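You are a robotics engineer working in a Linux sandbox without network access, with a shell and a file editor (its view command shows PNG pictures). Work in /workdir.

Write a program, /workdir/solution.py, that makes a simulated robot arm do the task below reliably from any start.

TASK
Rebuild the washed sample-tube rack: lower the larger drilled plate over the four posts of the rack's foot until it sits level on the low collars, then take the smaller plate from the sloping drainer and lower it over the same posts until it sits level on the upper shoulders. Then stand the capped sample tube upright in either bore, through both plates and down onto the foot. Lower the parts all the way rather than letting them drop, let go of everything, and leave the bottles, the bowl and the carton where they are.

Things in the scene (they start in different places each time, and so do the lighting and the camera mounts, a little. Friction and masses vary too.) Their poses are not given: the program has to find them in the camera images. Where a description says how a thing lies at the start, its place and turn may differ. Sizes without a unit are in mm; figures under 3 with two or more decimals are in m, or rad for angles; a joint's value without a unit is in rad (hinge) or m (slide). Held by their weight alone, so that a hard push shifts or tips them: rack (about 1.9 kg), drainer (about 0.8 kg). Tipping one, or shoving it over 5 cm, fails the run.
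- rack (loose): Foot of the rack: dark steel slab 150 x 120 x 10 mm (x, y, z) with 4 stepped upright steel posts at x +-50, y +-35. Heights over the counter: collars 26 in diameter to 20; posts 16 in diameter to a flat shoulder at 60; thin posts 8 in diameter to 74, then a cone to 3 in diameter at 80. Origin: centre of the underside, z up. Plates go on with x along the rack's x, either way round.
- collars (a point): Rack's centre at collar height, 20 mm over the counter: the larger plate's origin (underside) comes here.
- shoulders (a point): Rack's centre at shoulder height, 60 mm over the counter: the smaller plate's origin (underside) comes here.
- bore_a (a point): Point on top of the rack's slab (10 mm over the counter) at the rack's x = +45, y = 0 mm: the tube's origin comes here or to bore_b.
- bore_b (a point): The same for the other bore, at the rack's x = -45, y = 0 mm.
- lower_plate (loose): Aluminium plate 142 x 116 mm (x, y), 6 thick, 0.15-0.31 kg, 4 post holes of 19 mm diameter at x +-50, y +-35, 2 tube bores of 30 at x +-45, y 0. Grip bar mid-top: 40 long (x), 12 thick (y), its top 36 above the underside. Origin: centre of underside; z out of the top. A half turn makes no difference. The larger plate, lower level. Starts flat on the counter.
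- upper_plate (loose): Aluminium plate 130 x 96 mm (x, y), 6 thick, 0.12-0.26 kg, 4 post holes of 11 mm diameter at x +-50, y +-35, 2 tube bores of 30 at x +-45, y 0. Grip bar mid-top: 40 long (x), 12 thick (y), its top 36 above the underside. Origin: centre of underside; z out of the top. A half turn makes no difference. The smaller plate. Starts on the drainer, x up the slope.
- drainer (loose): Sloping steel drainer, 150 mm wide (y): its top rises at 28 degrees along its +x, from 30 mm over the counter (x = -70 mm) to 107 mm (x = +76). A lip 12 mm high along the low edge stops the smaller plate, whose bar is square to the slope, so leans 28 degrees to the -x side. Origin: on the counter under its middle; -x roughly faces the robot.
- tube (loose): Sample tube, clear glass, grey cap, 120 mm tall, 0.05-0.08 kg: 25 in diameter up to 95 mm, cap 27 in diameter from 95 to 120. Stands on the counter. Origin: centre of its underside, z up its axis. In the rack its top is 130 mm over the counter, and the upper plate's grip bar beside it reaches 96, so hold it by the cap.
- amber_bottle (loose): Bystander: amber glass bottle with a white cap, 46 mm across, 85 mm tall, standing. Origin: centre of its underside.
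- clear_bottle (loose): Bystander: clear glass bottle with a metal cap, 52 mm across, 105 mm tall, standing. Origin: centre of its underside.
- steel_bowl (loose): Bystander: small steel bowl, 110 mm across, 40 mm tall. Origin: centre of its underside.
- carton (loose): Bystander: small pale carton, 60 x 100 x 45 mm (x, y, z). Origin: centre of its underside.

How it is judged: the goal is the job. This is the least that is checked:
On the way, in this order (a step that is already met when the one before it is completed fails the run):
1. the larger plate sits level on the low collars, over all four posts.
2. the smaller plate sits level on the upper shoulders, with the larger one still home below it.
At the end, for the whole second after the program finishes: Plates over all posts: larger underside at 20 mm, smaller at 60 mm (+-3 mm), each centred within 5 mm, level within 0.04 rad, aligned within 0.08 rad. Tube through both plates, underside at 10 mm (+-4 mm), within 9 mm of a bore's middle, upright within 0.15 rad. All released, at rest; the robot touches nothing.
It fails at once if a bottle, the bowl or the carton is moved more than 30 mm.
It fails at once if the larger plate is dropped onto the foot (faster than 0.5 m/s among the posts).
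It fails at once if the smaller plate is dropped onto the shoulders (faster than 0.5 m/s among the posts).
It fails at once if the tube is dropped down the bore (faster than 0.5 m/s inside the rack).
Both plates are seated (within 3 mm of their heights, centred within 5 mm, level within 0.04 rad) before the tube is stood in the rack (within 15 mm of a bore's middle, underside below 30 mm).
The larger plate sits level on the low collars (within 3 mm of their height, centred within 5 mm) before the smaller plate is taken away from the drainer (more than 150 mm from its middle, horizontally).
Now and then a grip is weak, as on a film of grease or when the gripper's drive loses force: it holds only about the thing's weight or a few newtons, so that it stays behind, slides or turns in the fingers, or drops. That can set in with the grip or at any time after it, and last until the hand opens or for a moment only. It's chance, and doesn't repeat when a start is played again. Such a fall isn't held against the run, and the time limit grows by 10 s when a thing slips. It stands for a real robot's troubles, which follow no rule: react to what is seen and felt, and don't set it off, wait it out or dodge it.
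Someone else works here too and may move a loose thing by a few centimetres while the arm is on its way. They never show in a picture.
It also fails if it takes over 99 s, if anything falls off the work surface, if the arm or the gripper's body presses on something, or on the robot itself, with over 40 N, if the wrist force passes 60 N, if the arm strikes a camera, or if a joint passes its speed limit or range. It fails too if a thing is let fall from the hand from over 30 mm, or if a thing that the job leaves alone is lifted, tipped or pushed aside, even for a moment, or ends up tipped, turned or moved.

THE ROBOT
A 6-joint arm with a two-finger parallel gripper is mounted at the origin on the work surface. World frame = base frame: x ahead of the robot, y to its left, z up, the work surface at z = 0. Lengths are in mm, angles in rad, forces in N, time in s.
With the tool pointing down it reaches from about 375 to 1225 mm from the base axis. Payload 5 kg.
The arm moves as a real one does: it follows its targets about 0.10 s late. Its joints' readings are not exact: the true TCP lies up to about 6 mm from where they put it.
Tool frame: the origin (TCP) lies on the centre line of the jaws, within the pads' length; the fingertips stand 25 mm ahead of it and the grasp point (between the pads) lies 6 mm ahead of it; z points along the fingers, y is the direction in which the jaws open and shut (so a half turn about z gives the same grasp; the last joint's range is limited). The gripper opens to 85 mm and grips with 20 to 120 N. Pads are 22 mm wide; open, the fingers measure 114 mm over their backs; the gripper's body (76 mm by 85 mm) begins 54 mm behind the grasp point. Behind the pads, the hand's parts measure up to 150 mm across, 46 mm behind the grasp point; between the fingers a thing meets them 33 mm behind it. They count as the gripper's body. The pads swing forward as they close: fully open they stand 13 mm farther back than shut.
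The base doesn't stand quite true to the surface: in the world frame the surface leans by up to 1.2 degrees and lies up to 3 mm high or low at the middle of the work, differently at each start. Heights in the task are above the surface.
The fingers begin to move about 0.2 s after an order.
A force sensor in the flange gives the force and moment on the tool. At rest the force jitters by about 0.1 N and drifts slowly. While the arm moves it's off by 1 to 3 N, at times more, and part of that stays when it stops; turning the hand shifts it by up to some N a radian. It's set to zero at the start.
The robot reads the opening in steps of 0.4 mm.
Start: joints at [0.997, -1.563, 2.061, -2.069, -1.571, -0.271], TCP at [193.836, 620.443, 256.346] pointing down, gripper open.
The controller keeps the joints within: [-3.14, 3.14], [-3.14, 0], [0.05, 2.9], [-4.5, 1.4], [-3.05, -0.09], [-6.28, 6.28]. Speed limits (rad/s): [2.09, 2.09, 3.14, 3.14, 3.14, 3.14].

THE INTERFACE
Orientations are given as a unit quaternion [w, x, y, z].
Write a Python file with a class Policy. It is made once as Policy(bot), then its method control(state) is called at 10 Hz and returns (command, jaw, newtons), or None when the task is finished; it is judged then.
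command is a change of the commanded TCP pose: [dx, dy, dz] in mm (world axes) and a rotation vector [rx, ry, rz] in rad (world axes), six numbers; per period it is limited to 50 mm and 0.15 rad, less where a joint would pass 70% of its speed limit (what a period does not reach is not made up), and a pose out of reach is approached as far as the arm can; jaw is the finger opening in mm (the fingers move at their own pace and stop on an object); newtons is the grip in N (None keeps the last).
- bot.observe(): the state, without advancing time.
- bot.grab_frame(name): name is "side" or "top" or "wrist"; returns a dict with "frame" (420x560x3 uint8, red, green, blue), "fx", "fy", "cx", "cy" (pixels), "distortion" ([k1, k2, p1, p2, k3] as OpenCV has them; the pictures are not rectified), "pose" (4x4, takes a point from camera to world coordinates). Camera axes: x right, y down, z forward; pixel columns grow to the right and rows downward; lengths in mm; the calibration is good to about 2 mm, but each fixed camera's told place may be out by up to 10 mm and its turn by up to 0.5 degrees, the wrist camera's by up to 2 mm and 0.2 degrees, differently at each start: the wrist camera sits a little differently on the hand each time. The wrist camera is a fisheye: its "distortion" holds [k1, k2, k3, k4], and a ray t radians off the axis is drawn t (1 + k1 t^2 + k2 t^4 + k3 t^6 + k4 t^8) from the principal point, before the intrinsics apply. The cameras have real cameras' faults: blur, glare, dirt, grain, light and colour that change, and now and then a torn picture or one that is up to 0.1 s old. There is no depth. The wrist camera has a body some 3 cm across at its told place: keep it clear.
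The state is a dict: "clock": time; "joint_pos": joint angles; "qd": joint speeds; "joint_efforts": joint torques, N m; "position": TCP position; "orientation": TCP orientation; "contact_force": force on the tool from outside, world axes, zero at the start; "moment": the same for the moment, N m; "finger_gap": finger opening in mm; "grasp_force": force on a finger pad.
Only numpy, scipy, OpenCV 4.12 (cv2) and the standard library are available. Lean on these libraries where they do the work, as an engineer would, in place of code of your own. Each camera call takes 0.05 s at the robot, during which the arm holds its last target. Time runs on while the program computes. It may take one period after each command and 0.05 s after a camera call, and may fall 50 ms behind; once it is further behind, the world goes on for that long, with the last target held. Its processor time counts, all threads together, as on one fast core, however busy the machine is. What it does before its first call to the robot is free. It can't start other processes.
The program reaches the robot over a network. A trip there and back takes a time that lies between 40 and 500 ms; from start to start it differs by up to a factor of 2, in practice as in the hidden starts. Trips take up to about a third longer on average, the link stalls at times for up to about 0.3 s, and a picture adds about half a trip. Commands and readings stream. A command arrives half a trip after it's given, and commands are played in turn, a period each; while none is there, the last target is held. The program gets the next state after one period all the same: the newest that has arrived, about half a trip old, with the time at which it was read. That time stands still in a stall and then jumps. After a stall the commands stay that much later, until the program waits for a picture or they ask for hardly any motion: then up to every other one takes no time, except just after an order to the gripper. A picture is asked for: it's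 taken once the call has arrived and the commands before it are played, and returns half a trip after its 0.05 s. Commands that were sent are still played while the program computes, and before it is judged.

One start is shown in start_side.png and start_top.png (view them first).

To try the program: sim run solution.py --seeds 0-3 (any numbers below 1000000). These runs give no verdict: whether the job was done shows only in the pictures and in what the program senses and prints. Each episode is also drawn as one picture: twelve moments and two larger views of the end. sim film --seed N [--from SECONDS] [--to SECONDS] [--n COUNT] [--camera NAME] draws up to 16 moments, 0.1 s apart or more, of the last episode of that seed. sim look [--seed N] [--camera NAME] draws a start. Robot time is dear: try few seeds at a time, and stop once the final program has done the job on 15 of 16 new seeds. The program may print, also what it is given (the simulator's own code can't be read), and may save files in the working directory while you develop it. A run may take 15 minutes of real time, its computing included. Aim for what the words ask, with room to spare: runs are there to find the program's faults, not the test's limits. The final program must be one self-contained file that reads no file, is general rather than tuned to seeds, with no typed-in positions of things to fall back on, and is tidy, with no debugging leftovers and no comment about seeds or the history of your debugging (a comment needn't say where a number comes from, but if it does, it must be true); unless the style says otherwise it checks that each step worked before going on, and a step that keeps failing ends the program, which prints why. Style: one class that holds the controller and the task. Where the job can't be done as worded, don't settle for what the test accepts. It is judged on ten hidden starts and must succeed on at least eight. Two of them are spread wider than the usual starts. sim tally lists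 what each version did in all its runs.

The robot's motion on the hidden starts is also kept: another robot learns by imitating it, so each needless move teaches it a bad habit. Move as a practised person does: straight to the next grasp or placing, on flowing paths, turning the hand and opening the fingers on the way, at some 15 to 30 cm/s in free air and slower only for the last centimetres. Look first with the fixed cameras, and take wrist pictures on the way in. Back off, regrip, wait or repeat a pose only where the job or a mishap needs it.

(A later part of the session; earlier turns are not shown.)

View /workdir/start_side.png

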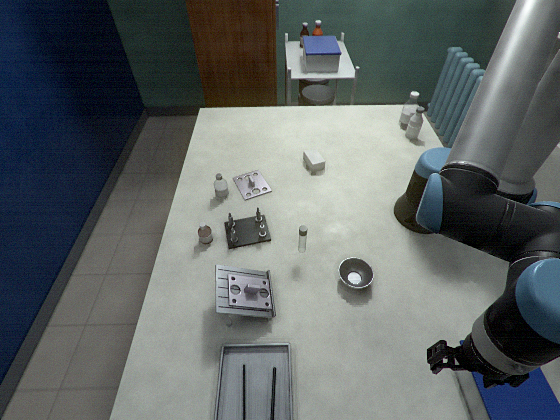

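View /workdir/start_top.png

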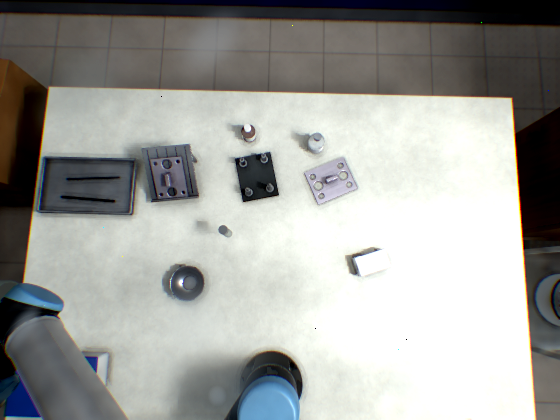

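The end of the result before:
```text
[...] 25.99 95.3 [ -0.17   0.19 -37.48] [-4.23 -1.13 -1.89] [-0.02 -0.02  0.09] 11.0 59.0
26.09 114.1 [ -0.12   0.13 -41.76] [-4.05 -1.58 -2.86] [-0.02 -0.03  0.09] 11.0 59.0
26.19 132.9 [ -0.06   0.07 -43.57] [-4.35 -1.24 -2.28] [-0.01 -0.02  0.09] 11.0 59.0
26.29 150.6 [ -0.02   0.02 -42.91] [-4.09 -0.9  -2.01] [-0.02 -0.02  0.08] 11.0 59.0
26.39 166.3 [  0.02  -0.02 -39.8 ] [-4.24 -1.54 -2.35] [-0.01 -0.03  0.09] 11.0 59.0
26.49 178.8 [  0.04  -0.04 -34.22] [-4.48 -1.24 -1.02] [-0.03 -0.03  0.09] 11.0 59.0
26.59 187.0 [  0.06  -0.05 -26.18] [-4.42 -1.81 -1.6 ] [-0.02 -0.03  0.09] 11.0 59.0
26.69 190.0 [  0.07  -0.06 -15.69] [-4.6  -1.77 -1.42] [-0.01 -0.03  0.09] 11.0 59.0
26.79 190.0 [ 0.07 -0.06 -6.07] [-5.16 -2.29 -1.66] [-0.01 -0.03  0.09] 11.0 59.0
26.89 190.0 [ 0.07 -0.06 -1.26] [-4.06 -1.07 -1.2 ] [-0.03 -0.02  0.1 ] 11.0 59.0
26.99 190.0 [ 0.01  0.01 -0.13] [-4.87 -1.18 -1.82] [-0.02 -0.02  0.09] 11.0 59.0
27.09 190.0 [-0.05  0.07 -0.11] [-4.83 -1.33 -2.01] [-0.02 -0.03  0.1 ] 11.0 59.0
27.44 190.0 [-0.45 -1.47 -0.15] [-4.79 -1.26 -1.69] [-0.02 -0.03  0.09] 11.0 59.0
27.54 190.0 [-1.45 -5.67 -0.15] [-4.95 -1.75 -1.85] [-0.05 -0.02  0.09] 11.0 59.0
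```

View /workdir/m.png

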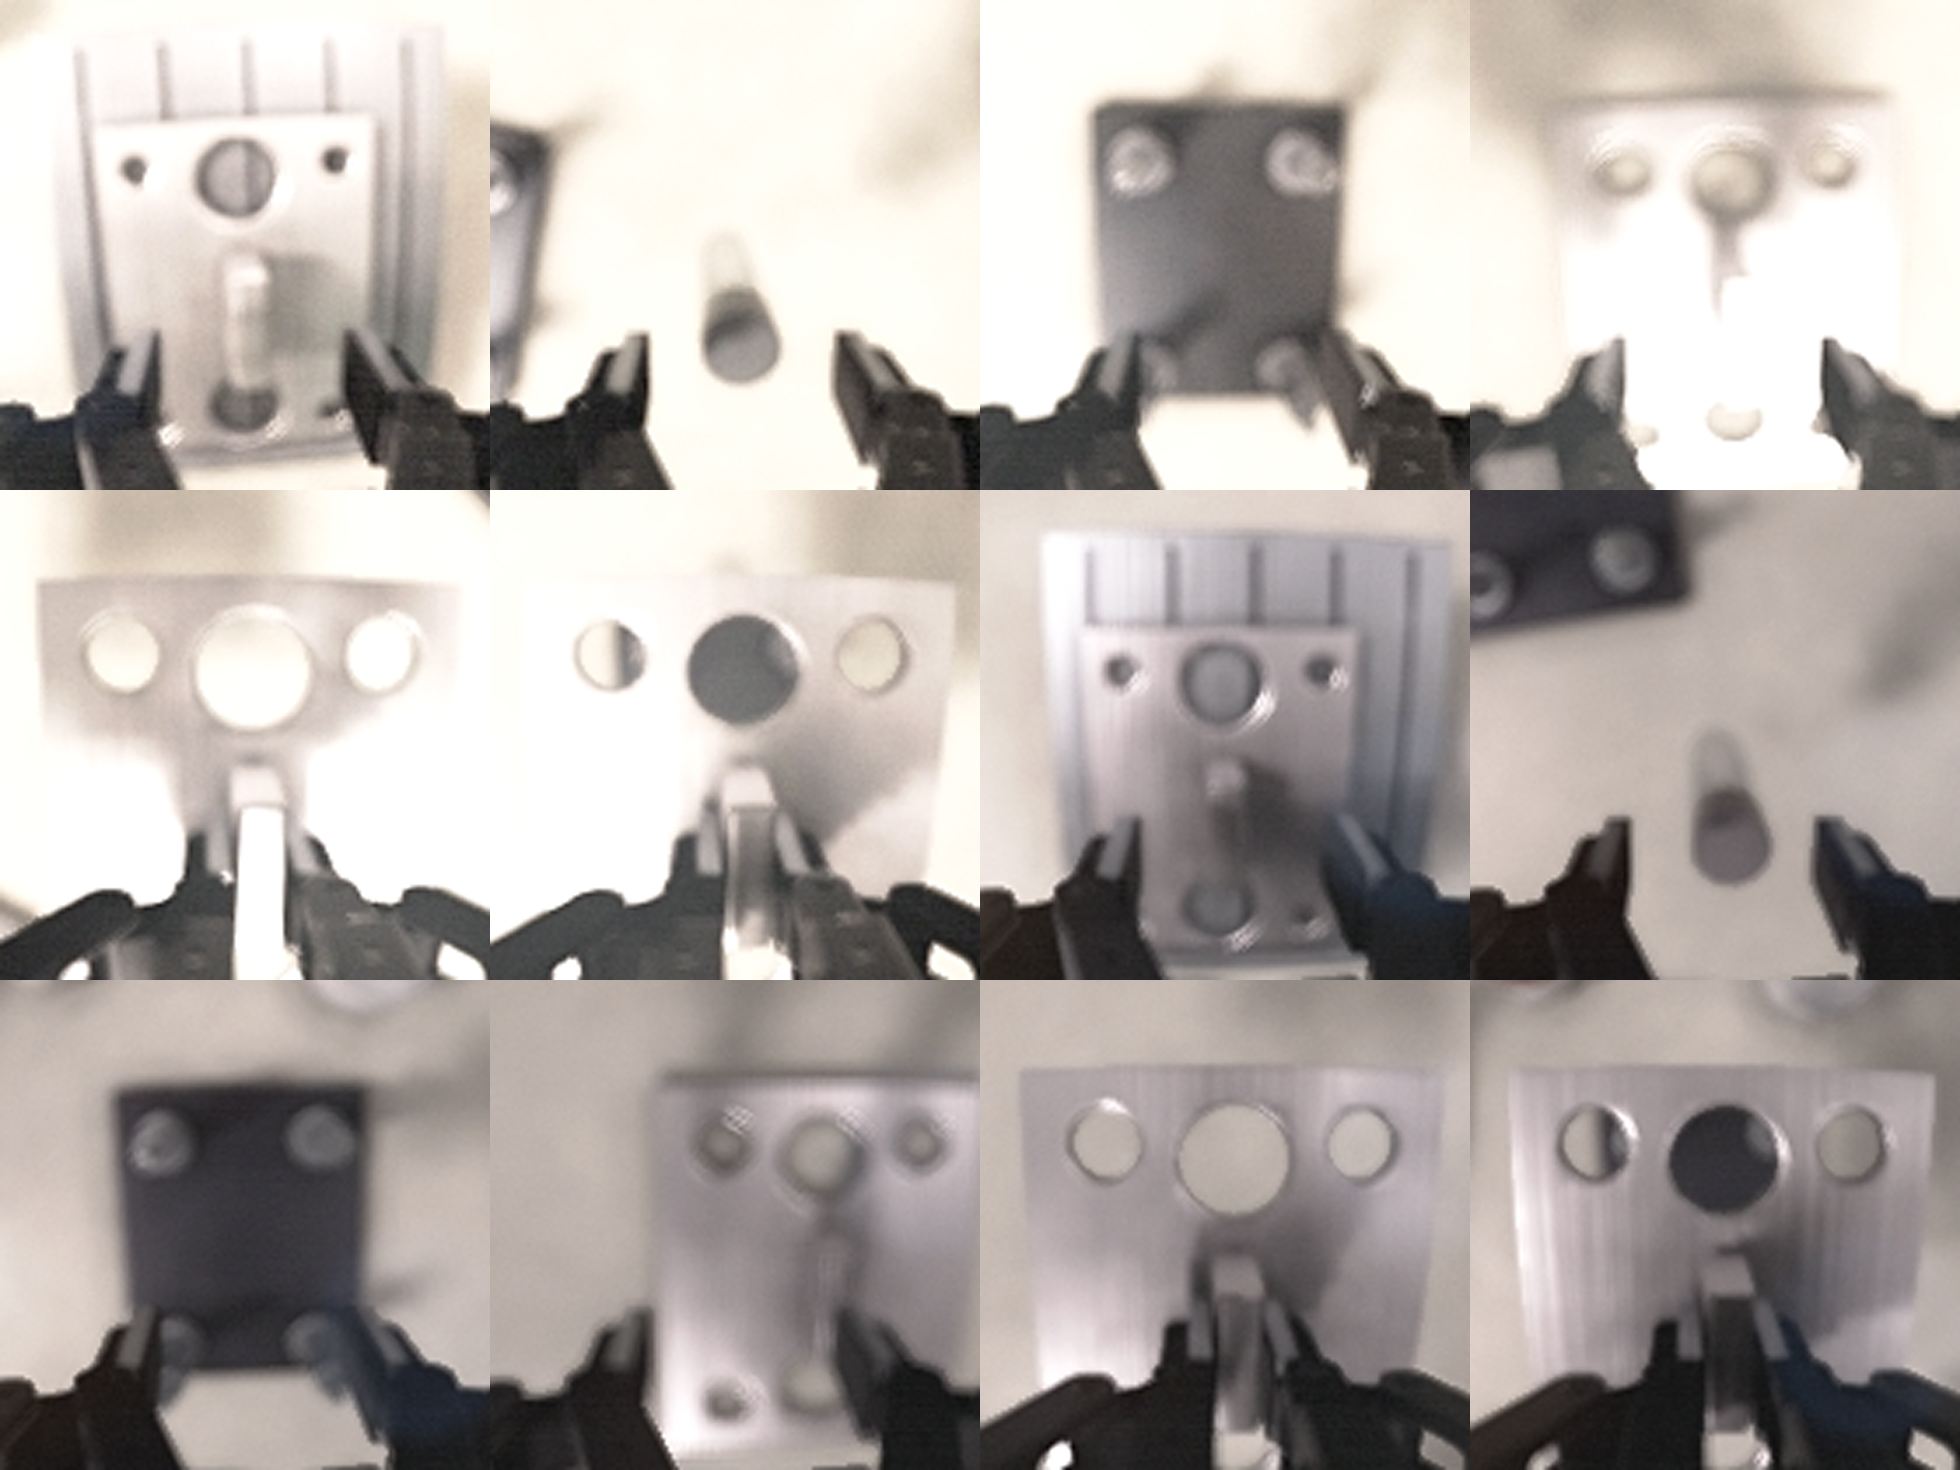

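```bash
cd /workdir; cat > solution.py <<'E'
"""Rebuild the sample-tube rack: larger plate, smaller plate, then the tube.

The fixed cameras find the parts roughly. Wrist pictures taken on the way in are
fitted with the parts' outlines and fused in one Kalman filter, which also learns
the lean of the counter and the seat of the wrist camera. Parts are lowered by feel.
Lengths are in mm, angles in rad, forces in N; poses are 4x4 matrices.
"""
from collections import deque
from itertools import product
from types import SimpleNamespace

import cv2
import numpy as np
from scipy.linalg import block_diag
from scipy.spatial.transform import Rotation

inv, norm = np.linalg.inv, np.linalg.norm


def pose(position=(0, 0, 0), rotvec=(0, 0, 0)):
    T = np.eye(4)
    T[:3, :3] = cv2.Rodrigues(np.array(rotvec, float))[0]
    T[:3, 3] = position
    return T


def rotvec_of(T):
    return Rotation.from_matrix(T[:3, :3]).as_rotvec()


def offset(A, B):
    """Position and rotation vector of B in the frame A."""
    D = inv(A) @ B
    return np.r_[D[:3, 3], rotvec_of(D)]


def apply(T, points):
    return points @ T[:3, :3].T + T[:3, 3]


def ring(x, y, radius, outward=1):
    """Samples (x, y, normal x, normal y) around a circle."""
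    count = max(8, int(1.6 * radius))
    angle = (np.arange(count) + 0.5) * 2 * np.pi / count
    normal = np.c_[np.cos(angle), np.sin(angle)]
    return np.c_[(x, y) + radius * normal, outward * normal]


def cylinder(x, y, radius, low, high):
    return SimpleNamespace(centre=np.array([x, y]), radius=radius, low=low, high=high,
                           holes=(), rims=[ring(x, y, radius)])


def block(half_x, half_y, low, high, holes=()):
    rim = []
    for side in (1, -1):
        rim += [(side * half_x, y, side, 0) for y in np.linspace(3 - half_y, half_y - 3, half_y // 2)]
        rim += [(x, side * half_y, 0, side) for x in np.linspace(3 - half_x, half_x - 3, half_x // 2)]
    return SimpleNamespace(half=np.array([half_x, half_y]), radius=None, low=low, high=high, holes=holes,
                           rims=[np.array(rim)] + [ring(*hole, outward=-1) for hole in holes])


def plate(half_x, half_y, hole_radius):
    holes = [(x, y, hole_radius) for x, y in POSTS] + [(45, 0, 15), (-45, 0, 15)]
    return [block(half_x, half_y, 0, 6, holes), block(20, 6, 6, 36)]


RACK, LOWER, UPPER, TUBE = "rack", "larger plate", "smaller plate", "tube"
BOTTLE, MOUNT, COUNTER = "bottle", "camera mount", "counter"
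POSTS = list(product((50, -50), (35, -35)))
SHAPES = {
    RACK: [block(75, 60, 0, 10)] + [cylinder(x, y, *step) for x, y in POSTS
                                    for step in ((13, 10, 20), (8, 20, 60), (4, 60, 76))],
    LOWER: plate(71, 58, 9.5),
    UPPER: plate(65, 48, 5.5),
    TUBE: [cylinder(0, 0, 13.5, 95, 120), cylinder(0, 0, 12.5, 0, 95)],
    BOTTLE: [cylinder(0, 0, 25, 5, 65)],
}
# grip: height of the TCP in the part; width: between the jaws; seat: its place in the rack;
# ledges: spans of height over the seat in which it may meet something on the way down.
PARTS = {
    LOWER: SimpleNamespace(grip=38, width=12, seat=(0, 0, 20), ledges=((40, 40), (0, 0)), entry=70),
    UPPER: SimpleNamespace(grip=38, width=12, seat=(0, 0, 60), ledges=((16, 18), (0, 0)), entry=30),
    TUBE: SimpleNamespace(grip=119, width=27, seat=(-45, 0, 10), ledges=((56, 56), (16, 16), (0, 0)), entry=78),
}
ON_DRAINER = pose((0, 0, 62), (0, -np.radians(28), 0))
FLIP = pose(rotvec=(np.pi, 0, 0))
UP = np.array([0.0, 0.0, 1.0])
WORK_CENTRE, WORK_HALF = (600, 0, 0), (330, 600)
SLOTS = {name: np.arange(6 * i, 6 * i + 6) for i, name in enumerate((MOUNT, COUNTER, RACK, LOWER, UPPER, TUBE))}

PERIOD = 0.1
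SPEED, ACCELERATION, TURN_RATE = 280.0, 700.0, 1.15
CLEAR_HEIGHT = 142.0    # what travels this high passes over everything on the counter
OPENING = 52.0
GRIP_FORCE = 25.0       # light, so that a part gives way in the fingers if it is knocked
TOUCH_FORCE, BUMP_FORCE = 5.0, 22.0
MIN_MATCH = 0.2
TRIES = 5


class Policy:
    def __init__(self, bot):
        cv2.setNumThreads(1)
        self.bot = bot
        self.state = bot.observe()
        self.target = self.hand()
        self.camera_on_hand = inv(self.target) @ bot.grab_frame("wrist")["pose"]
        self.jaw = 85.0
        self.speed = 0.0
        self.forces = deque([self.state["contact_force"]], maxlen=8)
        self.held = None        # a held part's pose is kept in the tool frame
        self.stacked = {}       # seated parts, posed in the rack's frame
        self.poses = {MOUNT: np.eye(4), COUNTER: pose(WORK_CENTRE)}
        self.cov = np.eye(6 * len(SLOTS))
        self.forget(MOUNT, (1.2, 1.2, 1.2, 0.003, 0.003, 0.003))
        self.forget(COUNTER, (0.01, 0.01, 4, 0.011, 0.011, 1e-5))
        self.script = self.task()

    def control(self, state):
        self.state = state
        self.forces.append(state["contact_force"])
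        before = self.target
        try:
            next(self.script)
        except StopIteration:
            return None
        except RuntimeError as reason:
            print(f"Stopped: {reason}")
            return None
        step = np.r_[self.target[:3, 3] - before[:3, 3], rotvec_of(self.target @ inv(before))]
        return step, self.jaw, GRIP_FORCE

    # ---- The task: generators that yield once a period and raise RuntimeError on a mishap

    def task(self):
        self.survey()
        for name in PARTS:
            yield from self.pick(name)
            yield from self.place(name)
        yield from self.glide(self.target @ pose((0, 0, -70)))
        print("The rack is rebuilt and the tube stands in it.")

    def pick(self, name):
        back = pose((0, 0, -45))
        self.jaw = OPENING
        yield from self.travel(self.grasp_pose(name) @ back)
        for _ in range(TRIES):
            if not self.track(self.picture("wrist"), name):
                yield
                continue
            grasp = self.grasp_pose(name)
            miss = offset(grasp @ back, self.target)
            if norm(miss[:2]) < 22 and norm(miss[3:]) < 0.25:
                break
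            yield from self.glide(grasp @ back)
        else:
            raise RuntimeError(f"the {name} is not where it was expected")
        yield from self.glide(grasp, [apply(grasp, -25 * UP)], speed=120, turn=(0, 15))
        self.jaw = 0.0
        yield
        self.glance(self.picture("wrist"), name)
        for _ in range(20):
            yield
            if self.state["grasp_force"] > 0.6 * GRIP_FORCE or self.state["finger_gap"] < PARTS[name].width + 0.5:
                break
        if abs(self.state["finger_gap"] - PARTS[name].width) > 4:
            raise RuntimeError(f"the fingers missed the {name}")
        self.attach(name)

    def grasp_pose(self, name):
        """The grasp that needs the least turning on the way to the rack."""
        part, heading = self.poses[name], self.poses[RACK][:3, 0]
        along = heading @ part[:3, :3]
        turn = np.arctan2(along[1], along[0]) if name == TUBE else np.pi * (along[0] < 0)
        return part @ pose((0, 0, PARTS[name].grip), (0, 0, turn)) @ FLIP

    def over_seat(self, shift):
        """The hand's pose that puts the held part at its seat plus a shift in the rack's frame."""
        return self.poses[RACK] @ pose(np.add(PARTS[self.held].seat, shift)) @ inv(self.poses[self.held])

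    def place(self, name):
        part = PARTS[name]
        # A plate hides the rack from straight above, so the last look is from a little short of it.
        lookout = (0, 0, part.entry + 15) if name == TUBE else (-55, 0, CLEAR_HEIGHT - part.seat[2])
        yield from self.travel(self.over_seat(lookout), look_at=190 if name == LOWER else None)
        for _ in range(TRIES):
            view = self.picture("wrist")
            if not (self.track(view, name) and self.track(view, RACK)):
                yield
                continue
            miss = offset(self.over_seat(lookout), self.target)
            if norm(miss[:3]) < 20 and norm(miss[3:]) < 0.15:
                break
            yield from self.glide(self.over_seat(lookout))
        else:
            raise RuntimeError(f"the {name} and the rack cannot be made out")
        via = [] if name == TUBE else [self.over_seat((0, 0, lookout[2] - 8))[:3, 3]]
        yield from self.glide(self.over_seat((0, 0, part.entry)), via, speed=170, end_speed=60, turn=(0, 5))
        yield from self.lower(part)
        self.track(self.picture("wrist"), name)
        if not self.is_seated(name):
            raise RuntimeError(f"the {name} did not reach its seat")
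        self.stack(name)
        yield from self.release()

    def lower(self, part):
        """Lower the held part until it bears on its seat; on a ledge, feel around for the holes."""
        shift = np.array([0.0, 0.0, part.entry])
        free = np.median(self.forces, axis=0)
        angle, clock = 0.0, None
        for _ in range(200):
            self.check_grip()
            force = (self.state["contact_force"] - free) @ self.poses[RACK][:3, :3]
            height = offset(self.poses[RACK] @ pose(part.seat), self.world_pose(self.held))[2]
            fresh, clock = self.state["clock"] != clock, self.state["clock"]
            sideways = norm(force[:2])
            if force[2] > TOUCH_FORCE and height < 3.5:
                self.target = self.over_seat((*shift[:2], max(shift[2], height - 0.2)))
                yield
                return
            if height < -8 or angle > 16:
                break
            if fresh and sideways > max(4.0, 0.7 * force[2]):
                shift[:2] += 0.2 * force[:2] / sideways
            elif fresh and force[2] > 0.7 * TOUCH_FORCE and height >= 3.5:
                before = self.spiral(angle)
                angle += 0.8 / max(norm(before), 1.2)
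                shift[:2] += self.spiral(angle) - before
            if force[2] > 0.7 * TOUCH_FORCE:
                shift[2] = height - 0.5
            else:
                # The arm is stiff and answers late: near a ledge the target leads it by very little.
                ledge = max([high for low, high in part.ledges if height > low - 2.0], default=0)
                room = shift[2] - ledge - 2.0
                floor = min(ledge + 2.0, height - 1.9)
                shift[2] = max(shift[2] - np.clip(0.6 * room, 0.9, 9.0), min(floor, shift[2]))
            self.target = self.over_seat(shift)
            yield
        raise RuntimeError(f"the {self.held} does not go home")

    @staticmethod
    def spiral(angle):
        return min(0.9 * angle, 1.0 + 0.22 * angle) * np.array([np.cos(angle), np.sin(angle)])

    def is_seated(self, name):
        there = inv(self.poses[RACK] @ pose(PARTS[name].seat)) @ self.world_pose(name)
        return norm(there[:2, 3]) < 8 and abs(there[2, 3]) < 5 and norm(there[:2, 2]) < 0.08

    def release(self):
        gap = self.state["finger_gap"]
        self.held, self.jaw = None, OPENING
        for _ in range(20):
            yield
            if self.state["finger_gap"] > min(gap + 4, OPENING - 2):
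                return
        raise RuntimeError("the fingers do not open")

    # ---- Motion

    def hand(self):
        turn = Rotation.from_quat(self.state["orientation"], scalar_first=True)
        return pose(self.state["position"], turn.as_rotvec())

    def check_grip(self):
        if self.held and self.state["finger_gap"] < PARTS[self.held].width - 6:
            name, self.held = self.held, None
            raise RuntimeError(f"the {name} slipped out of the fingers")

    def hang(self, hand):
        """How far the fingertips or the held part reach below the TCP."""
        if not self.held:
            return 25.0
        rim = SHAPES[self.held][0].rims[0]
        return hand[2, 3] - apply(hand @ self.poses[self.held], rim[:, :3] * (1, 1, 0))[:, 2].min()

    def travel(self, goal, look_at=None):
        """Draw back along the fingers, cross over everything, and come down to the goal."""
        start, end = self.target[:3, 3], goal[:3, 3]
        clear = self.poses[RACK][2, 3] + (108 if self.held == TUBE else CLEAR_HEIGHT)
        rise = clear + self.hang(self.target) - start[2]
        fall = clear + self.hang(goal) - end[2]
        via = []
        if rise > 10:
            via.append(start - self.target[:3, 2] * rise / -self.target[2, 2])
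        if fall > 10:
            via.append(end - goal[:3, 2] * fall / -goal[2, 2])
        yield from self.glide(goal, via, end_speed=50, turn=(0.7 * max(rise, 0), 0.4 * max(fall, 0)), look_at=look_at)

    def glide(self, goal, via=(), speed=SPEED, end_speed=0.0, turn=(0, 0), look_at=None):
        """Follow a path with rounded corners. The hand turns, except in the first and last `turn` mm."""
        start = self.target
        path = self.round_corners([start[:3, 3], *via, goal[:3, 3]])
        along = np.r_[0, np.cumsum(norm(np.diff(path, axis=0), axis=1) + 1e-3)]
        s, ds = np.linspace(0, along[-1], 200, retstep=True)
        rotvec = rotvec_of(inv(start) @ goal)
        first, last = np.minimum(turn, 0.4 * s[-1])
        rate = np.clip(np.minimum(s - first, s[-1] - last - s) / (0.1 * s[-1]), 1e-6, 1)
        turned = np.cumsum(rate) / rate.sum()
        limit = np.minimum(speed, TURN_RATE * rate.sum() * ds / (rate * norm(rotvec) + 1e-9))
        limit[0], limit[-1] = self.speed, end_speed
        v = np.sqrt((limit ** 2 + 2 * ACCELERATION * abs(s[:, None] - s)).min(axis=1))
        time = np.r_[0, np.cumsum(2 * ds / (v[1:] + v[:-1]))]
        self.speed = 0.0
        for at in np.interp(np.linspace(0, time[-1], int(time[-1] / PERIOD) + 2)[1:], time, s):
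            self.check_grip()
            self.target = start @ pose(rotvec=rotvec * np.interp(at, s, turned))
            self.target[:3, 3] = [np.interp(at, along, axis) for axis in path.T]
            yield
            if look_at and s[-1] - at < look_at:
                look_at = None
                view = self.picture("wrist")
                self.track(view, self.held)
                self.track(view, RACK)
        self.speed = end_speed

    @staticmethod
    def round_corners(points, radius=70.0):
        path = [points[0]]
        t = np.linspace(0, 1, 16)[:, None]
        for i in range(1, len(points) - 1):
            ends = []
            for j in (i - 1, i + 1):
                leg = points[j] - points[i]
                share = 1.0 if j in (0, len(points) - 1) else 0.5
                ends.append(leg * min(share, radius / (norm(leg) + 1e-6)))
            path.extend(points[i] + (1 - t) ** 2 * ends[0] + t ** 2 * ends[1])
        return np.array(path + [points[-1]])

    # ---- Where things are: poses with a joint covariance, each error in the thing's own frame

    def world_pose(self, name, hand=None):
        if name != self.held:
            return self.poses[name]
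        return (self.hand() if hand is None else hand) @ self.poses[name]

    def forget(self, name, sigma):
        slot = SLOTS[name]
        self.cov[slot, :] = self.cov[:, slot] = 0
        self.cov[slot, slot] = np.square(sigma)

    def put(self, name, on_counter, sigma):
        """Start the estimate of a thing whose pose follows the counter's, within sigma in the counter's axes."""
        slot, R = SLOTS[name], on_counter[:3, :3].T
        axes = block_diag(R, R)
        link = np.eye(len(self.cov))
        link[slot] = 0
        link[np.ix_(slot, SLOTS[COUNTER])] = axes
        link[np.ix_(slot[:3], SLOTS[COUNTER][3:])] = R @ np.cross(np.eye(3), on_counter[:3, 3]).T
        self.cov = link @ self.cov @ link.T
        self.cov[np.ix_(slot, slot)] += axes @ np.diag(np.square(sigma)) @ axes.T
        self.poses[name] = self.poses[COUNTER] @ on_counter

    def attach(self, name):
        """The jaws centre and square the part; its place along them and its pitch stay as they were."""
        seen = inv(self.hand()) @ self.poses[name]
        pitch = np.arctan2(-seen[0, 2], -seen[2, 2])
        self.poses[name] = pose(seen[:3, 3] * (1, 0, 1), (0, pitch, 0)) @ FLIP
        self.held = name
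        self.forget(name, np.full(6, 1e-4))
        self.cov += self.play(name, (1.5, 0.3, 1.2, 0.004, 0.01, 0.003))

    def play(self, name, sigma):
        """Covariance of a shift and turn: about the grip if the thing is held, else in world axes."""
        if name == self.held:
            axes = np.eye(6)
            axes[:3, 3:] = np.cross(np.eye(3), (12 - PARTS[name].grip) * UP).T
        else:
            axes = block_diag(*[self.poses[name][:3, :3].T @ self.poses[COUNTER][:3, :3]] * 2)
        cov = np.zeros_like(self.cov)
        cov[np.ix_(SLOTS[name], SLOTS[name])] = axes @ np.diag(np.square(sigma)) @ axes.T
        return cov

    def stack(self, name):
        """A seated part tells where the rack is, and from now on is part of its outline."""
        seat = pose(PARTS[name].seat)
        miss = offset(self.poses[RACK] @ seat, self.world_pose(name))[:3]
        within = miss * (1, 1, 0) * min(0.5, 1.0 / (norm(miss[:2]) + 1e-6))
        self.poses[RACK] = self.poses[RACK] @ pose((miss - within) * (1, 1, 0.5))
        self.stacked[name] = seat @ pose(within)

    def survey(self):
        """Find the rack and the three parts with the fixed cameras."""
        top, side = self.picture("top"), self.picture("side")
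        area = self.area(self.poses[COUNTER], WORK_HALF, 3.5)

        def both(name, rests):
            # The two cameras disagree by a centimetre or two.
            slack = np.ones((13, 13), np.uint8)
            scores = np.array([self.sweep(top, name, rest, area) + cv2.dilate(self.sweep(side, name, rest, area), slack)
                               for rest in rests])
            return scores.max(axis=0), scores.argmax(axis=0)

        flat = [pose(rotvec=yaw * UP) for yaw in np.arange(-np.pi / 2, np.pi / 2, 0.12)]
        rests = {UPPER: [pose(rotvec=yaw * UP) @ ON_DRAINER for yaw in np.arange(-1.32, 1.33, 0.12)],
                 RACK: flat, LOWER: flat, TUBE: [np.eye(4)]}
        maps = {name: both(name, rests[name]) for name in rests}
        shade = self.flatten(top, area, 10)[area.inner]
        maps[RACK][0][:] += 0.6 * np.clip(1 - cv2.blur(shade, (25, 25)) / cv2.blur(shade, (81, 81)), -0.3, 0.3)
        maps[TUBE][0][:] -= 0.7 * cv2.dilate(both(BOTTLE, [np.eye(4)])[0], np.ones((5, 5), np.uint8))
        taken = np.zeros(shade.shape, bool)
        self.margins = {}
        for name, (score, which) in maps.items():
            cell = np.unravel_index(np.where(taken, -1, score).argmax(), score.shape)
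            taken |= norm(area.cells - area.cells[cell], axis=-1) < 95
            self.margins[name] = (score[cell], np.where(taken, -1, score).max())
            slack = (3, 0.02) if name == UPPER else (0.7, 0.002)
            self.put(name, pose(area.cells[cell]) @ rests[name][which[cell]],
                     (12, 12, slack[0], slack[1], slack[1], 0.08))

    def glance(self, view, name):
        """Refine a thing's pose from a picture, if it shows where it is expected."""
        fit = self.fit(view, name, self.poses[name], self.cov)
        if fit.match > MIN_MATCH:
            self.poses, self.cov = fit.poses, fit.cov

    def track(self, view, name):
        """Update a thing's pose from a wrist picture, allowing that it was moved or has slipped."""
        if name == self.held:
            drift, upset = (0.2, 0.05, 0.2, 0.001, 0.003, 0.001), (8, 0.3, 8, 0.004, 0.2, 0.003)
            found = self.search_in_hand(view, name)
        else:
            drift, upset = (0.5, 0.5, 0.3, 0.001, 0.001, 0.002), (30, 30, 0.5, 0.002, 0.002, 0.2)
            found = self.search_nearby(view, name)
        stayed = self.fit(view, name, self.poses[name], self.cov + self.play(name, drift))
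        moved = self.fit(view, name, found, self.cov + self.play(name, upset))
        fit = moved if moved.match > 1.08 * stayed.match + 0.01 else stayed
        self.info = (stayed, moved, fit)
        if fit.match > MIN_MATCH:
            self.poses, self.cov = fit.poses, fit.cov
        return fit.match > MIN_MATCH

    def search_nearby(self, view, name):
        under = self.poses[COUNTER] @ pose(offset(self.poses[COUNTER], self.poses[name])[:3] * (1, 1, 0))
        area = self.area(under, (70, 70), 2.0)
        yaws = [0] if name == TUBE else np.linspace(-0.42, 0.42, 15)
        rests = [pose(rotvec=yaw * UP) @ inv(under) @ self.poses[name] for yaw in yaws]
        scores = np.array([self.sweep(view, name, rest, area) for rest in rests])
        which, row, column = np.unravel_index(scores.argmax(), scores.shape)
        return under @ pose(area.cells[row, column]) @ rests[which]

    def search_in_hand(self, view, name):
        pivot = pose(12 * UP)
        shifts = np.array(list(product(np.arange(-10, 11, 2), [0], np.arange(-18, 22, 3))), np.float32)
        seen_from = inv(view.pose @ self.poses[MOUNT]) @ view.hand
        best = []
        for pitch in np.linspace(-0.56, 0.56, 17):
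            turned = pivot @ pose(rotvec=(0, pitch, 0)) @ inv(pivot) @ self.poses[name]
            relative = seen_from @ turned
            edges = self.outline(name, inv(relative)[:3, 3])
            edges = edges[~self.behind_hand(view, self.project(view, apply(relative, edges[:, :3])))]
            scores = self.match(view, edges[::1 + len(edges) // 60], relative, shifts @ seen_from[:3, :3].T)
            best.append((scores.max(), pose(shifts[scores.argmax()]) @ turned))
        return max(best, key=lambda entry: entry[0])[1]

    def fit(self, view, name, start, cov):
        """Iterated Kalman update that draws the thing's outline onto the picture's edges."""
        base = view.hand if name == self.held else np.eye(4)
        first = inv(view.pose @ self.poses[MOUNT]) @ base @ start
        edges = self.visible_outline(view, name, first)
        if len(edges) < 12:
            return SimpleNamespace(match=0.0)
        points = edges[:, :3]
        slot = np.r_[SLOTS[MOUNT], SLOTS[name]]
        prior = cov[np.ix_(slot, slot)]
        # Unknowns: mount, thing, the picture's age, glare that eats into dark areas, a bias per stretch of edge.
        stretches = edges[:, 6:] == np.unique(edges[:, 6])
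        information = block_diag(inv(prior), 1.0, 1 / 0.5 ** 2, np.eye(stretches.shape[1]) / 0.3 ** 2)
        lag = np.zeros(6) if name == self.held else view.lag
        x = np.zeros(len(information))

        def relative_pose():
            camera = x[:6] + x[12] * lag
            return inv(pose(camera[:3], camera[3:])) @ first @ pose(x[6:9], x[9:12])

        for reach in (4.0, 3.0, 2.0, 1.5, 1.5):
            relative = relative_pose()
            seen, pixels, normals = self.draw(view, edges, relative)
            miss, contrast = self.nearest_edges(view, pixels, normals, reach)
            slope = np.stack([((self.project(view, seen + axis) - pixels) * normals).sum(1) for axis in np.eye(3)], 1)
            by_camera = -np.c_[slope, np.cross(seen, slope)]
            slope = slope @ relative[:3, :3]
            J = np.c_[by_camera, slope, np.cross(points, slope), by_camera @ lag, np.tanh(contrast / 20), stretches]
            miss = miss - J[:, 13:] @ x[13:]
            step = np.zeros_like(x)
            for width in (reach, 0.4 * reach):
                weight = contrast ** 2 / (contrast ** 2 + 25) / (1 + ((miss - J @ step) / width) ** 2) / 0.5 ** 2
                total = information + J.T @ (J * weight[:, None])
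                step = np.linalg.solve(total, J.T @ (weight * miss) - information @ x)
            x += step
        gain = cov[:, slot] @ inv(prior)
        change = gain @ x[:12]
        poses = {key: T @ pose(*change[SLOTS[key]].reshape(2, 3)) for key, T in {**self.poses, name: start}.items()}
        return SimpleNamespace(poses=poses, cov=cov - gain @ (prior - inv(total)[:12, :12]) @ gain.T,
                               match=self.match(view, edges, relative_pose())[0], x=x, pixels=pixels)

    # ---- Outlines: rows of point (3), tangent (3) and the number of the stretch of edge they belong to

    def solids(self, name):
        """The thing's solids, each with its shift."""
        members = {name: np.eye(4), **(self.stacked if name == RACK else {})}
        return [(solid, T[:3, 3]) for member, T in members.items() for solid in SHAPES[member]]

    def outline(self, name, eye):
        rows = []
        for number, (solid, shift) in enumerate(self.solids(name)):
            local = eye - shift
            near, far = (solid.low, solid.high) if local[2] > solid.low else (solid.high, solid.low)
            for index, rim in enumerate(solid.rims):
                facing = ((local[:2] - rim[:, :2]) * rim[:, 2:]).sum(1) > 0
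                edges = np.zeros((len(rim), 7))
                edges[:, :2], edges[:, 2] = rim[:, :2] + shift[:2], np.where(facing, near, far) + shift[2]
                edges[:, 3], edges[:, 4] = -rim[:, 3], rim[:, 2]
                edges[:, 6] = 100 * number + 4 * index + np.round(np.arctan2(rim[:, 3], rim[:, 2]) * 2 / np.pi) % 4
                rows.append(edges)
            if solid.radius:
                toward = local[:2] - solid.centre
                count = int((solid.high - solid.low) * norm(toward) / norm(local - solid.high * UP) / 4)
                for side in (1, -1):
                    edges = np.zeros((count, 7))
                    edges[:, :2] = solid.centre + side * solid.radius * toward[::-1] * (-1, 1) / (norm(toward) + 1e-6)
                    edges[:, 2] = solid.low + (np.arange(count) + 0.5) * (solid.high - solid.low) / max(count, 1)
                    edges[:, :3] += shift
                    edges[:, 5:] = 1, 100 * number + 50 + side
                    rows.append(edges)
        return np.vstack(rows)

    def visible_outline(self, view, name, relative):
        eye = inv(relative)[:3, 3]
        edges = self.outline(name, eye)
        seen = apply(relative, edges[:, :3])
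        hidden = self.behind_hand(view, self.project(view, seen))
        if name != self.held:
            hidden |= self.behind_held(view, seen)
        for number, (solid, shift) in enumerate(self.solids(name)):
            hidden |= self.behind_solid(solid, edges[:, :3] - shift, eye - shift, 0.5) & (edges[:, 6] // 100 != number)
        return edges[~hidden]

    @staticmethod
    def behind_solid(solid, points, eye, margin):
        heights = np.linspace(solid.low, solid.high, 2 + (solid.high - solid.low) // 8)[:, None]
        share = (heights - points[:, 2]) / (eye[2] - points[:, 2])
        x, y = (points[:, i] + share * (eye[i] - points[:, i]) for i in (0, 1))
        if solid.radius:
            inside = np.hypot(x - solid.centre[0], y - solid.centre[1]) < solid.radius + margin
        else:
            inside = (abs(x) < solid.half[0] + margin) & (abs(y) < solid.half[1] + margin)
        for hole_x, hole_y, radius in solid.holes:
            inside &= (x - hole_x) ** 2 + (y - hole_y) ** 2 > (radius - margin) ** 2
        return (inside & (share > 1e-4) & (share < 1)).any(axis=0)

    def behind_held(self, view, seen):
        if not self.held:
            return np.zeros(len(seen), bool)
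        into_part = inv(self.world_pose(self.held, view.hand)) @ view.pose @ self.poses[MOUNT]
        return self.behind_solid(SHAPES[self.held][0], apply(into_part, seen), into_part[:3, 3], 3.0)

    @staticmethod
    def behind_hand(view, pixels):
        """Which pixels of a wrist picture show the gripper, or nothing."""
        u, v = pixels[..., 0], pixels[..., 1]
        aside = abs(u - 292) - 0.5 * view.gap
        fingers = (v > 226) & (aside > -4 - 0.1 * (v - 226)) & (aside < np.where(v > 245, 125, 26))
        return fingers | ((v > 274) & (aside < 135)) | (np.hypot(u - view.cx, v - view.cy) > 260) | (v < 4) | (v > 415)

    # ---- Pictures

    def picture(self, camera):
        view = SimpleNamespace(**self.bot.grab_frame(camera), on_wrist=camera == "wrist", layers={})
        view.grey = cv2.cvtColor(view.frame.astype(np.float32), cv2.COLOR_RGB2GRAY)
        if view.on_wrist:
            view.hand = view.pose @ inv(self.camera_on_hand)
            view.lag = offset(self.target @ self.camera_on_hand, view.pose)
            view.gap = self.state["finger_gap"]
            view.directions = cv2.merge(self.edge_directions(view.grey, 0.8))
        return view

    @staticmethod
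    def project(view, seen):
        """Pixels of points given in the camera's frame."""
        x, y, z, k = seen[..., 0], seen[..., 1], seen[..., 2], [float(term) for term in view.distortion]
        radius = np.sqrt(x * x + y * y) + 1e-6
        if view.on_wrist:
            angle = np.arctan2(radius, z)
            q = angle * angle
            scale = angle * (1 + q * (k[0] + q * (k[1] + q * (k[2] + q * k[3])))) / radius
        else:
            q = np.minimum((radius / z) ** 2, 1.5)
            scale = (1 + q * (k[0] + q * (k[1] + q * k[4]))) / z
        return np.stack([view.fx * scale * x + view.cx, view.fy * scale * y + view.cy], axis=-1)

    @staticmethod
    def sample(image, pixels, method=cv2.INTER_LINEAR):
        return cv2.remap(image, pixels.astype(np.float32), None, method, borderMode=cv2.BORDER_REPLICATE)

    @staticmethod
    def edge_directions(grey, blur):
        """Cosine and sine of twice the gradient's angle, faded where the gradient is weak."""
        smooth = cv2.GaussianBlur(24 * np.sqrt(grey + 10), (0, 0), blur)
        gx, gy = cv2.Sobel(smooth, -1, 1, 0, scale=1 / 8), cv2.Sobel(smooth, -1, 0, 1, scale=1 / 8)
        energy = gx * gx + gy * gy
        scale = energy + 0.5 * cv2.blur(energy, (5, 5)) + 4
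        return [cv2.GaussianBlur(term / scale, (0, 0), 0.6) for term in (gx * gx - gy * gy, 2 * gx * gy)]

    def draw(self, view, edges, relative):
        """An outline's points in the camera's frame, their pixels, and its normals in the picture."""
        seen = apply(relative, edges[:, :3])
        pixels = self.project(view, seen)
        along = self.project(view, seen + 0.1 * edges[:, 3:6] @ relative[:3, :3].T) - pixels
        return seen, pixels, along[:, ::-1] * (-1, 1) / (norm(along, axis=1, keepdims=True) + 1e-9)

    def match(self, view, edges, relative, shifts=np.zeros((1, 3))):
        """How well an outline agrees with a wrist picture, for each shift in the camera's frame."""
        if len(edges) < 12:
            return np.zeros(len(shifts))
        seen, _, normals = self.draw(view, edges, relative)
        doubled = np.c_[normals[:, 0] ** 2 - normals[:, 1] ** 2, 2 * normals.prod(axis=1)]
        pixels = self.project(view, (seen + shifts[:, None]).astype(np.float32))
        agreement = np.einsum("ijk,jk->ij", self.sample(view.directions, pixels), doubled)
        return (agreement * ~self.behind_hand(view, pixels)).mean(axis=1)

    def nearest_edges(self, view, pixels, normals, reach):
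        """Distance along each normal to the most likely edge, and that edge's signed gradient."""
        steps = np.arange(-7, 7.1, 0.5)
        across = pixels[:, None] + steps[:, None] * normals[:, None]
        along = (normals[:, ::-1] * (1, -1))[:, None]
        profile = sum(self.sample(view.grey, across + k * along, cv2.INTER_CUBIC) for k in (-1, 0, 1)) / 3
        gradient = 2 * np.gradient(cv2.GaussianBlur(profile, (7, 1), 1.1), axis=1)
        size = abs(gradient)
        left, middle, right = size[:, :-2], size[:, 1:-1], size[:, 2:]
        merit = middle * ((middle >= left) & (middle > right)) * np.exp(-0.5 * (steps[1:-1] / reach) ** 2)
        best = np.arange(len(pixels)), merit.argmax(axis=1)
        peak = 0.25 * (right - left)[best] / np.maximum((2 * middle - left - right)[best], 1e-3)
        miss = steps[1:-1][best[1]] + np.clip(peak, -0.25, 0.25)
        return miss, gradient[:, 1:-1][best] * (abs(miss) < 1.7 * reach) * (merit[best] > 0)

    @staticmethod
    def area(frame, half, step):
        """A grid of places to try in a frame's xy plane, with a border wide enough for any outline."""
        border = int(150 / step)
        xs, ys = (step * np.arange(-int(h / step) - border, int(h / step) + border + 1) for h in half)
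        grid = np.stack(np.broadcast_arrays(xs, ys[:, None], 0.0), axis=-1).astype(np.float32)
        inner = (slice(border, -border),) * 2
        return SimpleNamespace(frame=frame, step=step, border=border, grid=grid, inner=inner,
                               cells=grid[inner], layers={})

    def camera_pose(self, view):
        return view.pose @ self.poses[MOUNT] if view.on_wrist else view.pose

    def area_pixels(self, view, area, height):
        relative = inv(self.camera_pose(view)) @ area.frame @ pose(height * UP)
        return self.project(view, cv2.transform(area.grid, relative[:3]))

    def flatten(self, view, area, height):
        return self.sample(view.grey, self.area_pixels(view, area, height))

    def layer(self, view, area, height):
        """Edge directions of the picture, laid out on the area at a given height."""
        key = id(view), height
        if key not in area.layers:
            pixels = self.area_pixels(view, area, height)
            shown = ~self.behind_hand(view, pixels) if view.on_wrist else True
            area.layers[key] = [term * shown for term in self.edge_directions(self.sample(view.grey, pixels), 0.6)]
        return area.layers[key]

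    def sweep(self, view, name, rest, area):
        """How well the thing, posed as `rest` over each cell of the area, agrees with the picture."""
        eye = (inv(area.frame) @ self.camera_pose(view))[:3, 3]
        edges = self.outline(name, apply(inv(rest), eye))
        edges = edges[::1 + len(edges) // 110]
        points, tangents = apply(rest, edges[:, :3]), edges[:, 3:6] @ rest[:3, :3].T
        rays = (eye - points) / (eye[2] - points[:, 2:])
        heights = 15 * np.round((points[:, 2] - 5) / 15) + 5
        points = points + rays * (heights - points[:, 2])[:, None]
        tangents = tangents - rays * tangents[:, 2:]
        doubled = 2 * np.arctan2(tangents[:, 0], -tangents[:, 1])
        corners = np.clip(np.round(points[:, :2] / area.step).astype(int) + area.border, 0, 2 * area.border)
        rows, columns = area.cells.shape[:2]
        score = np.zeros((rows, columns), np.float32)
        weights = np.c_[np.cos(doubled), np.sin(doubled)] / len(edges)
        for (column, row), height, pair in zip(corners.tolist(), heights.tolist(), weights.tolist()):
            for term, weight in zip(self.layer(view, area, height), pair):
                cv2.scaleAdd(term[row:row + rows, column:column + columns], weight, score, score)
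        return score
E
cat > tsurvey.py <<'E'
import sys,glob,pickle,time
from solution import *
np.set_printoptions(precision=2,suppress=True,linewidth=170)
class Bot:
    def __init__(s,d):s.d=d
    def observe(s):return s.d['st']
    def grab_frame(s,n):return s.d[n]
ims=[]
for f in sorted(glob.glob(sys.argv[1])):
    d=pickle.load(open(f,'rb'));p=Policy(Bot(d));t=time.process_time();p.survey();t=time.process_time()-t
    print(f,round(t,2),*[f'{n[:3]} {p.poses[n][:2,3].round()} {a:.2f}/{b:.2f}' for n,(a,b) in p.margins.items()])
    v=p.picture('top');im=cv2.resize(v.frame[...,::-1],None,fx=1,fy=1)
    for n,c in zip((RACK,LOWER,UPPER,TUBE),((0,0,255),(0,255,0),(255,0,0),(255,0,255))):
        r=inv(v.pose)@p.poses[n]
        for u in p.draw(v,p.outline(n,inv(r)[:3,3]),r)[1][::2]: im[int(u[1]+.5),int(u[0]+.5)]=c
    ims.append(im[90:310,100:470])
while len(ims)%4:ims.append(ims[0]*0)
cv2.imwrite('m.png',np.vstack([np.hstack(ims[i:i+4]) for i in range(0,len(ims),4)]))
E
export OMP_NUM_THREADS=1; python3 tsurvey.py 'data/seed_*'
```

```text
data/seed_0.pkl 0.68 sma [ 628. -318.] 0.80/0.38 rac [516.  60.] 1.04/0.61 lar [596. 298.] 0.80/0.39 tub [ 516. -105.] 0.71/0.22
data/seed_1.pkl 0.64 sma [ 450. -427.] 0.62/0.43 rac [593.  63.] 1.03/0.81 lar [540. 245.] 0.80/0.40 tub [ 498. -119.] 0.68/0.28
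data/seed_10.pkl 0.58 sma [ 534. -280.] 0.76/0.37 rac [534. -94.] 1.01/0.62 lar [456. 252.] 0.77/0.40 tub [ 404. -154.] 0.65/0.23
data/seed_11.pkl 0.62 sma [376. 402.] 0.52/0.35 rac [450. -80.] 1.07/0.53 lar [ 663. -242.] 0.77/0.41 tub [488.  77.] 0.64/0.23
data/seed_2.pkl 0.57 sma [ 450. -368.] 0.70/0.40 rac [677. -46.] 0.90/0.59 lar [607. 284.] 0.89/0.44 tub [502. -32.] 0.76/0.25
data/seed_3.pkl 0.6 sma [ 523. -332.] 0.82/0.36 rac [638.  28.] 0.93/0.59 lar [586. 266.] 0.97/0.39 tub [530. -63.] 0.83/0.20
data/seed_4.pkl 0.62 sma [ 498. -287.] 0.51/0.40 rac [554. -98.] 0.97/0.69 lar [534. 248.] 0.79/0.40 tub [418.  -7.] 0.94/0.23
data/seed_5.pkl 0.63 sma [380. 402.] 0.81/0.40 rac [593. 136.] 1.02/0.72 lar [ 436. -294.] 0.87/0.45 tub [439.  35.] 0.79/0.32
data/seed_6.pkl 0.61 sma [498. 329.] 0.64/0.37 rac [621.  94.] 0.98/0.73 lar [ 628. -238.] 0.85/0.39 tub [544. -18.] 0.81/0.20
data/seed_7.pkl 0.66 sma [ 523. -340.] 0.83/0.38 rac [572.  63.] 0.96/0.65 lar [537. 332.] 0.78/0.44 tub [488. -63.] 0.86/0.33
data/seed_8.pkl 0.64 sma [548. 234.] 0.70/0.38 rac [618.  35.] 0.98/0.69 lar [ 509. -248.] 0.66/0.41 tub [495. -28.] 0.94/0.22
data/seed_9.pkl 0.67 sma [624. 276.] 0.59/0.32 rac [656.   4.] 0.95/0.51 lar [ 579. -392.] 0.67/0.36 tub [516. -80.] 0.71/0.28
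```

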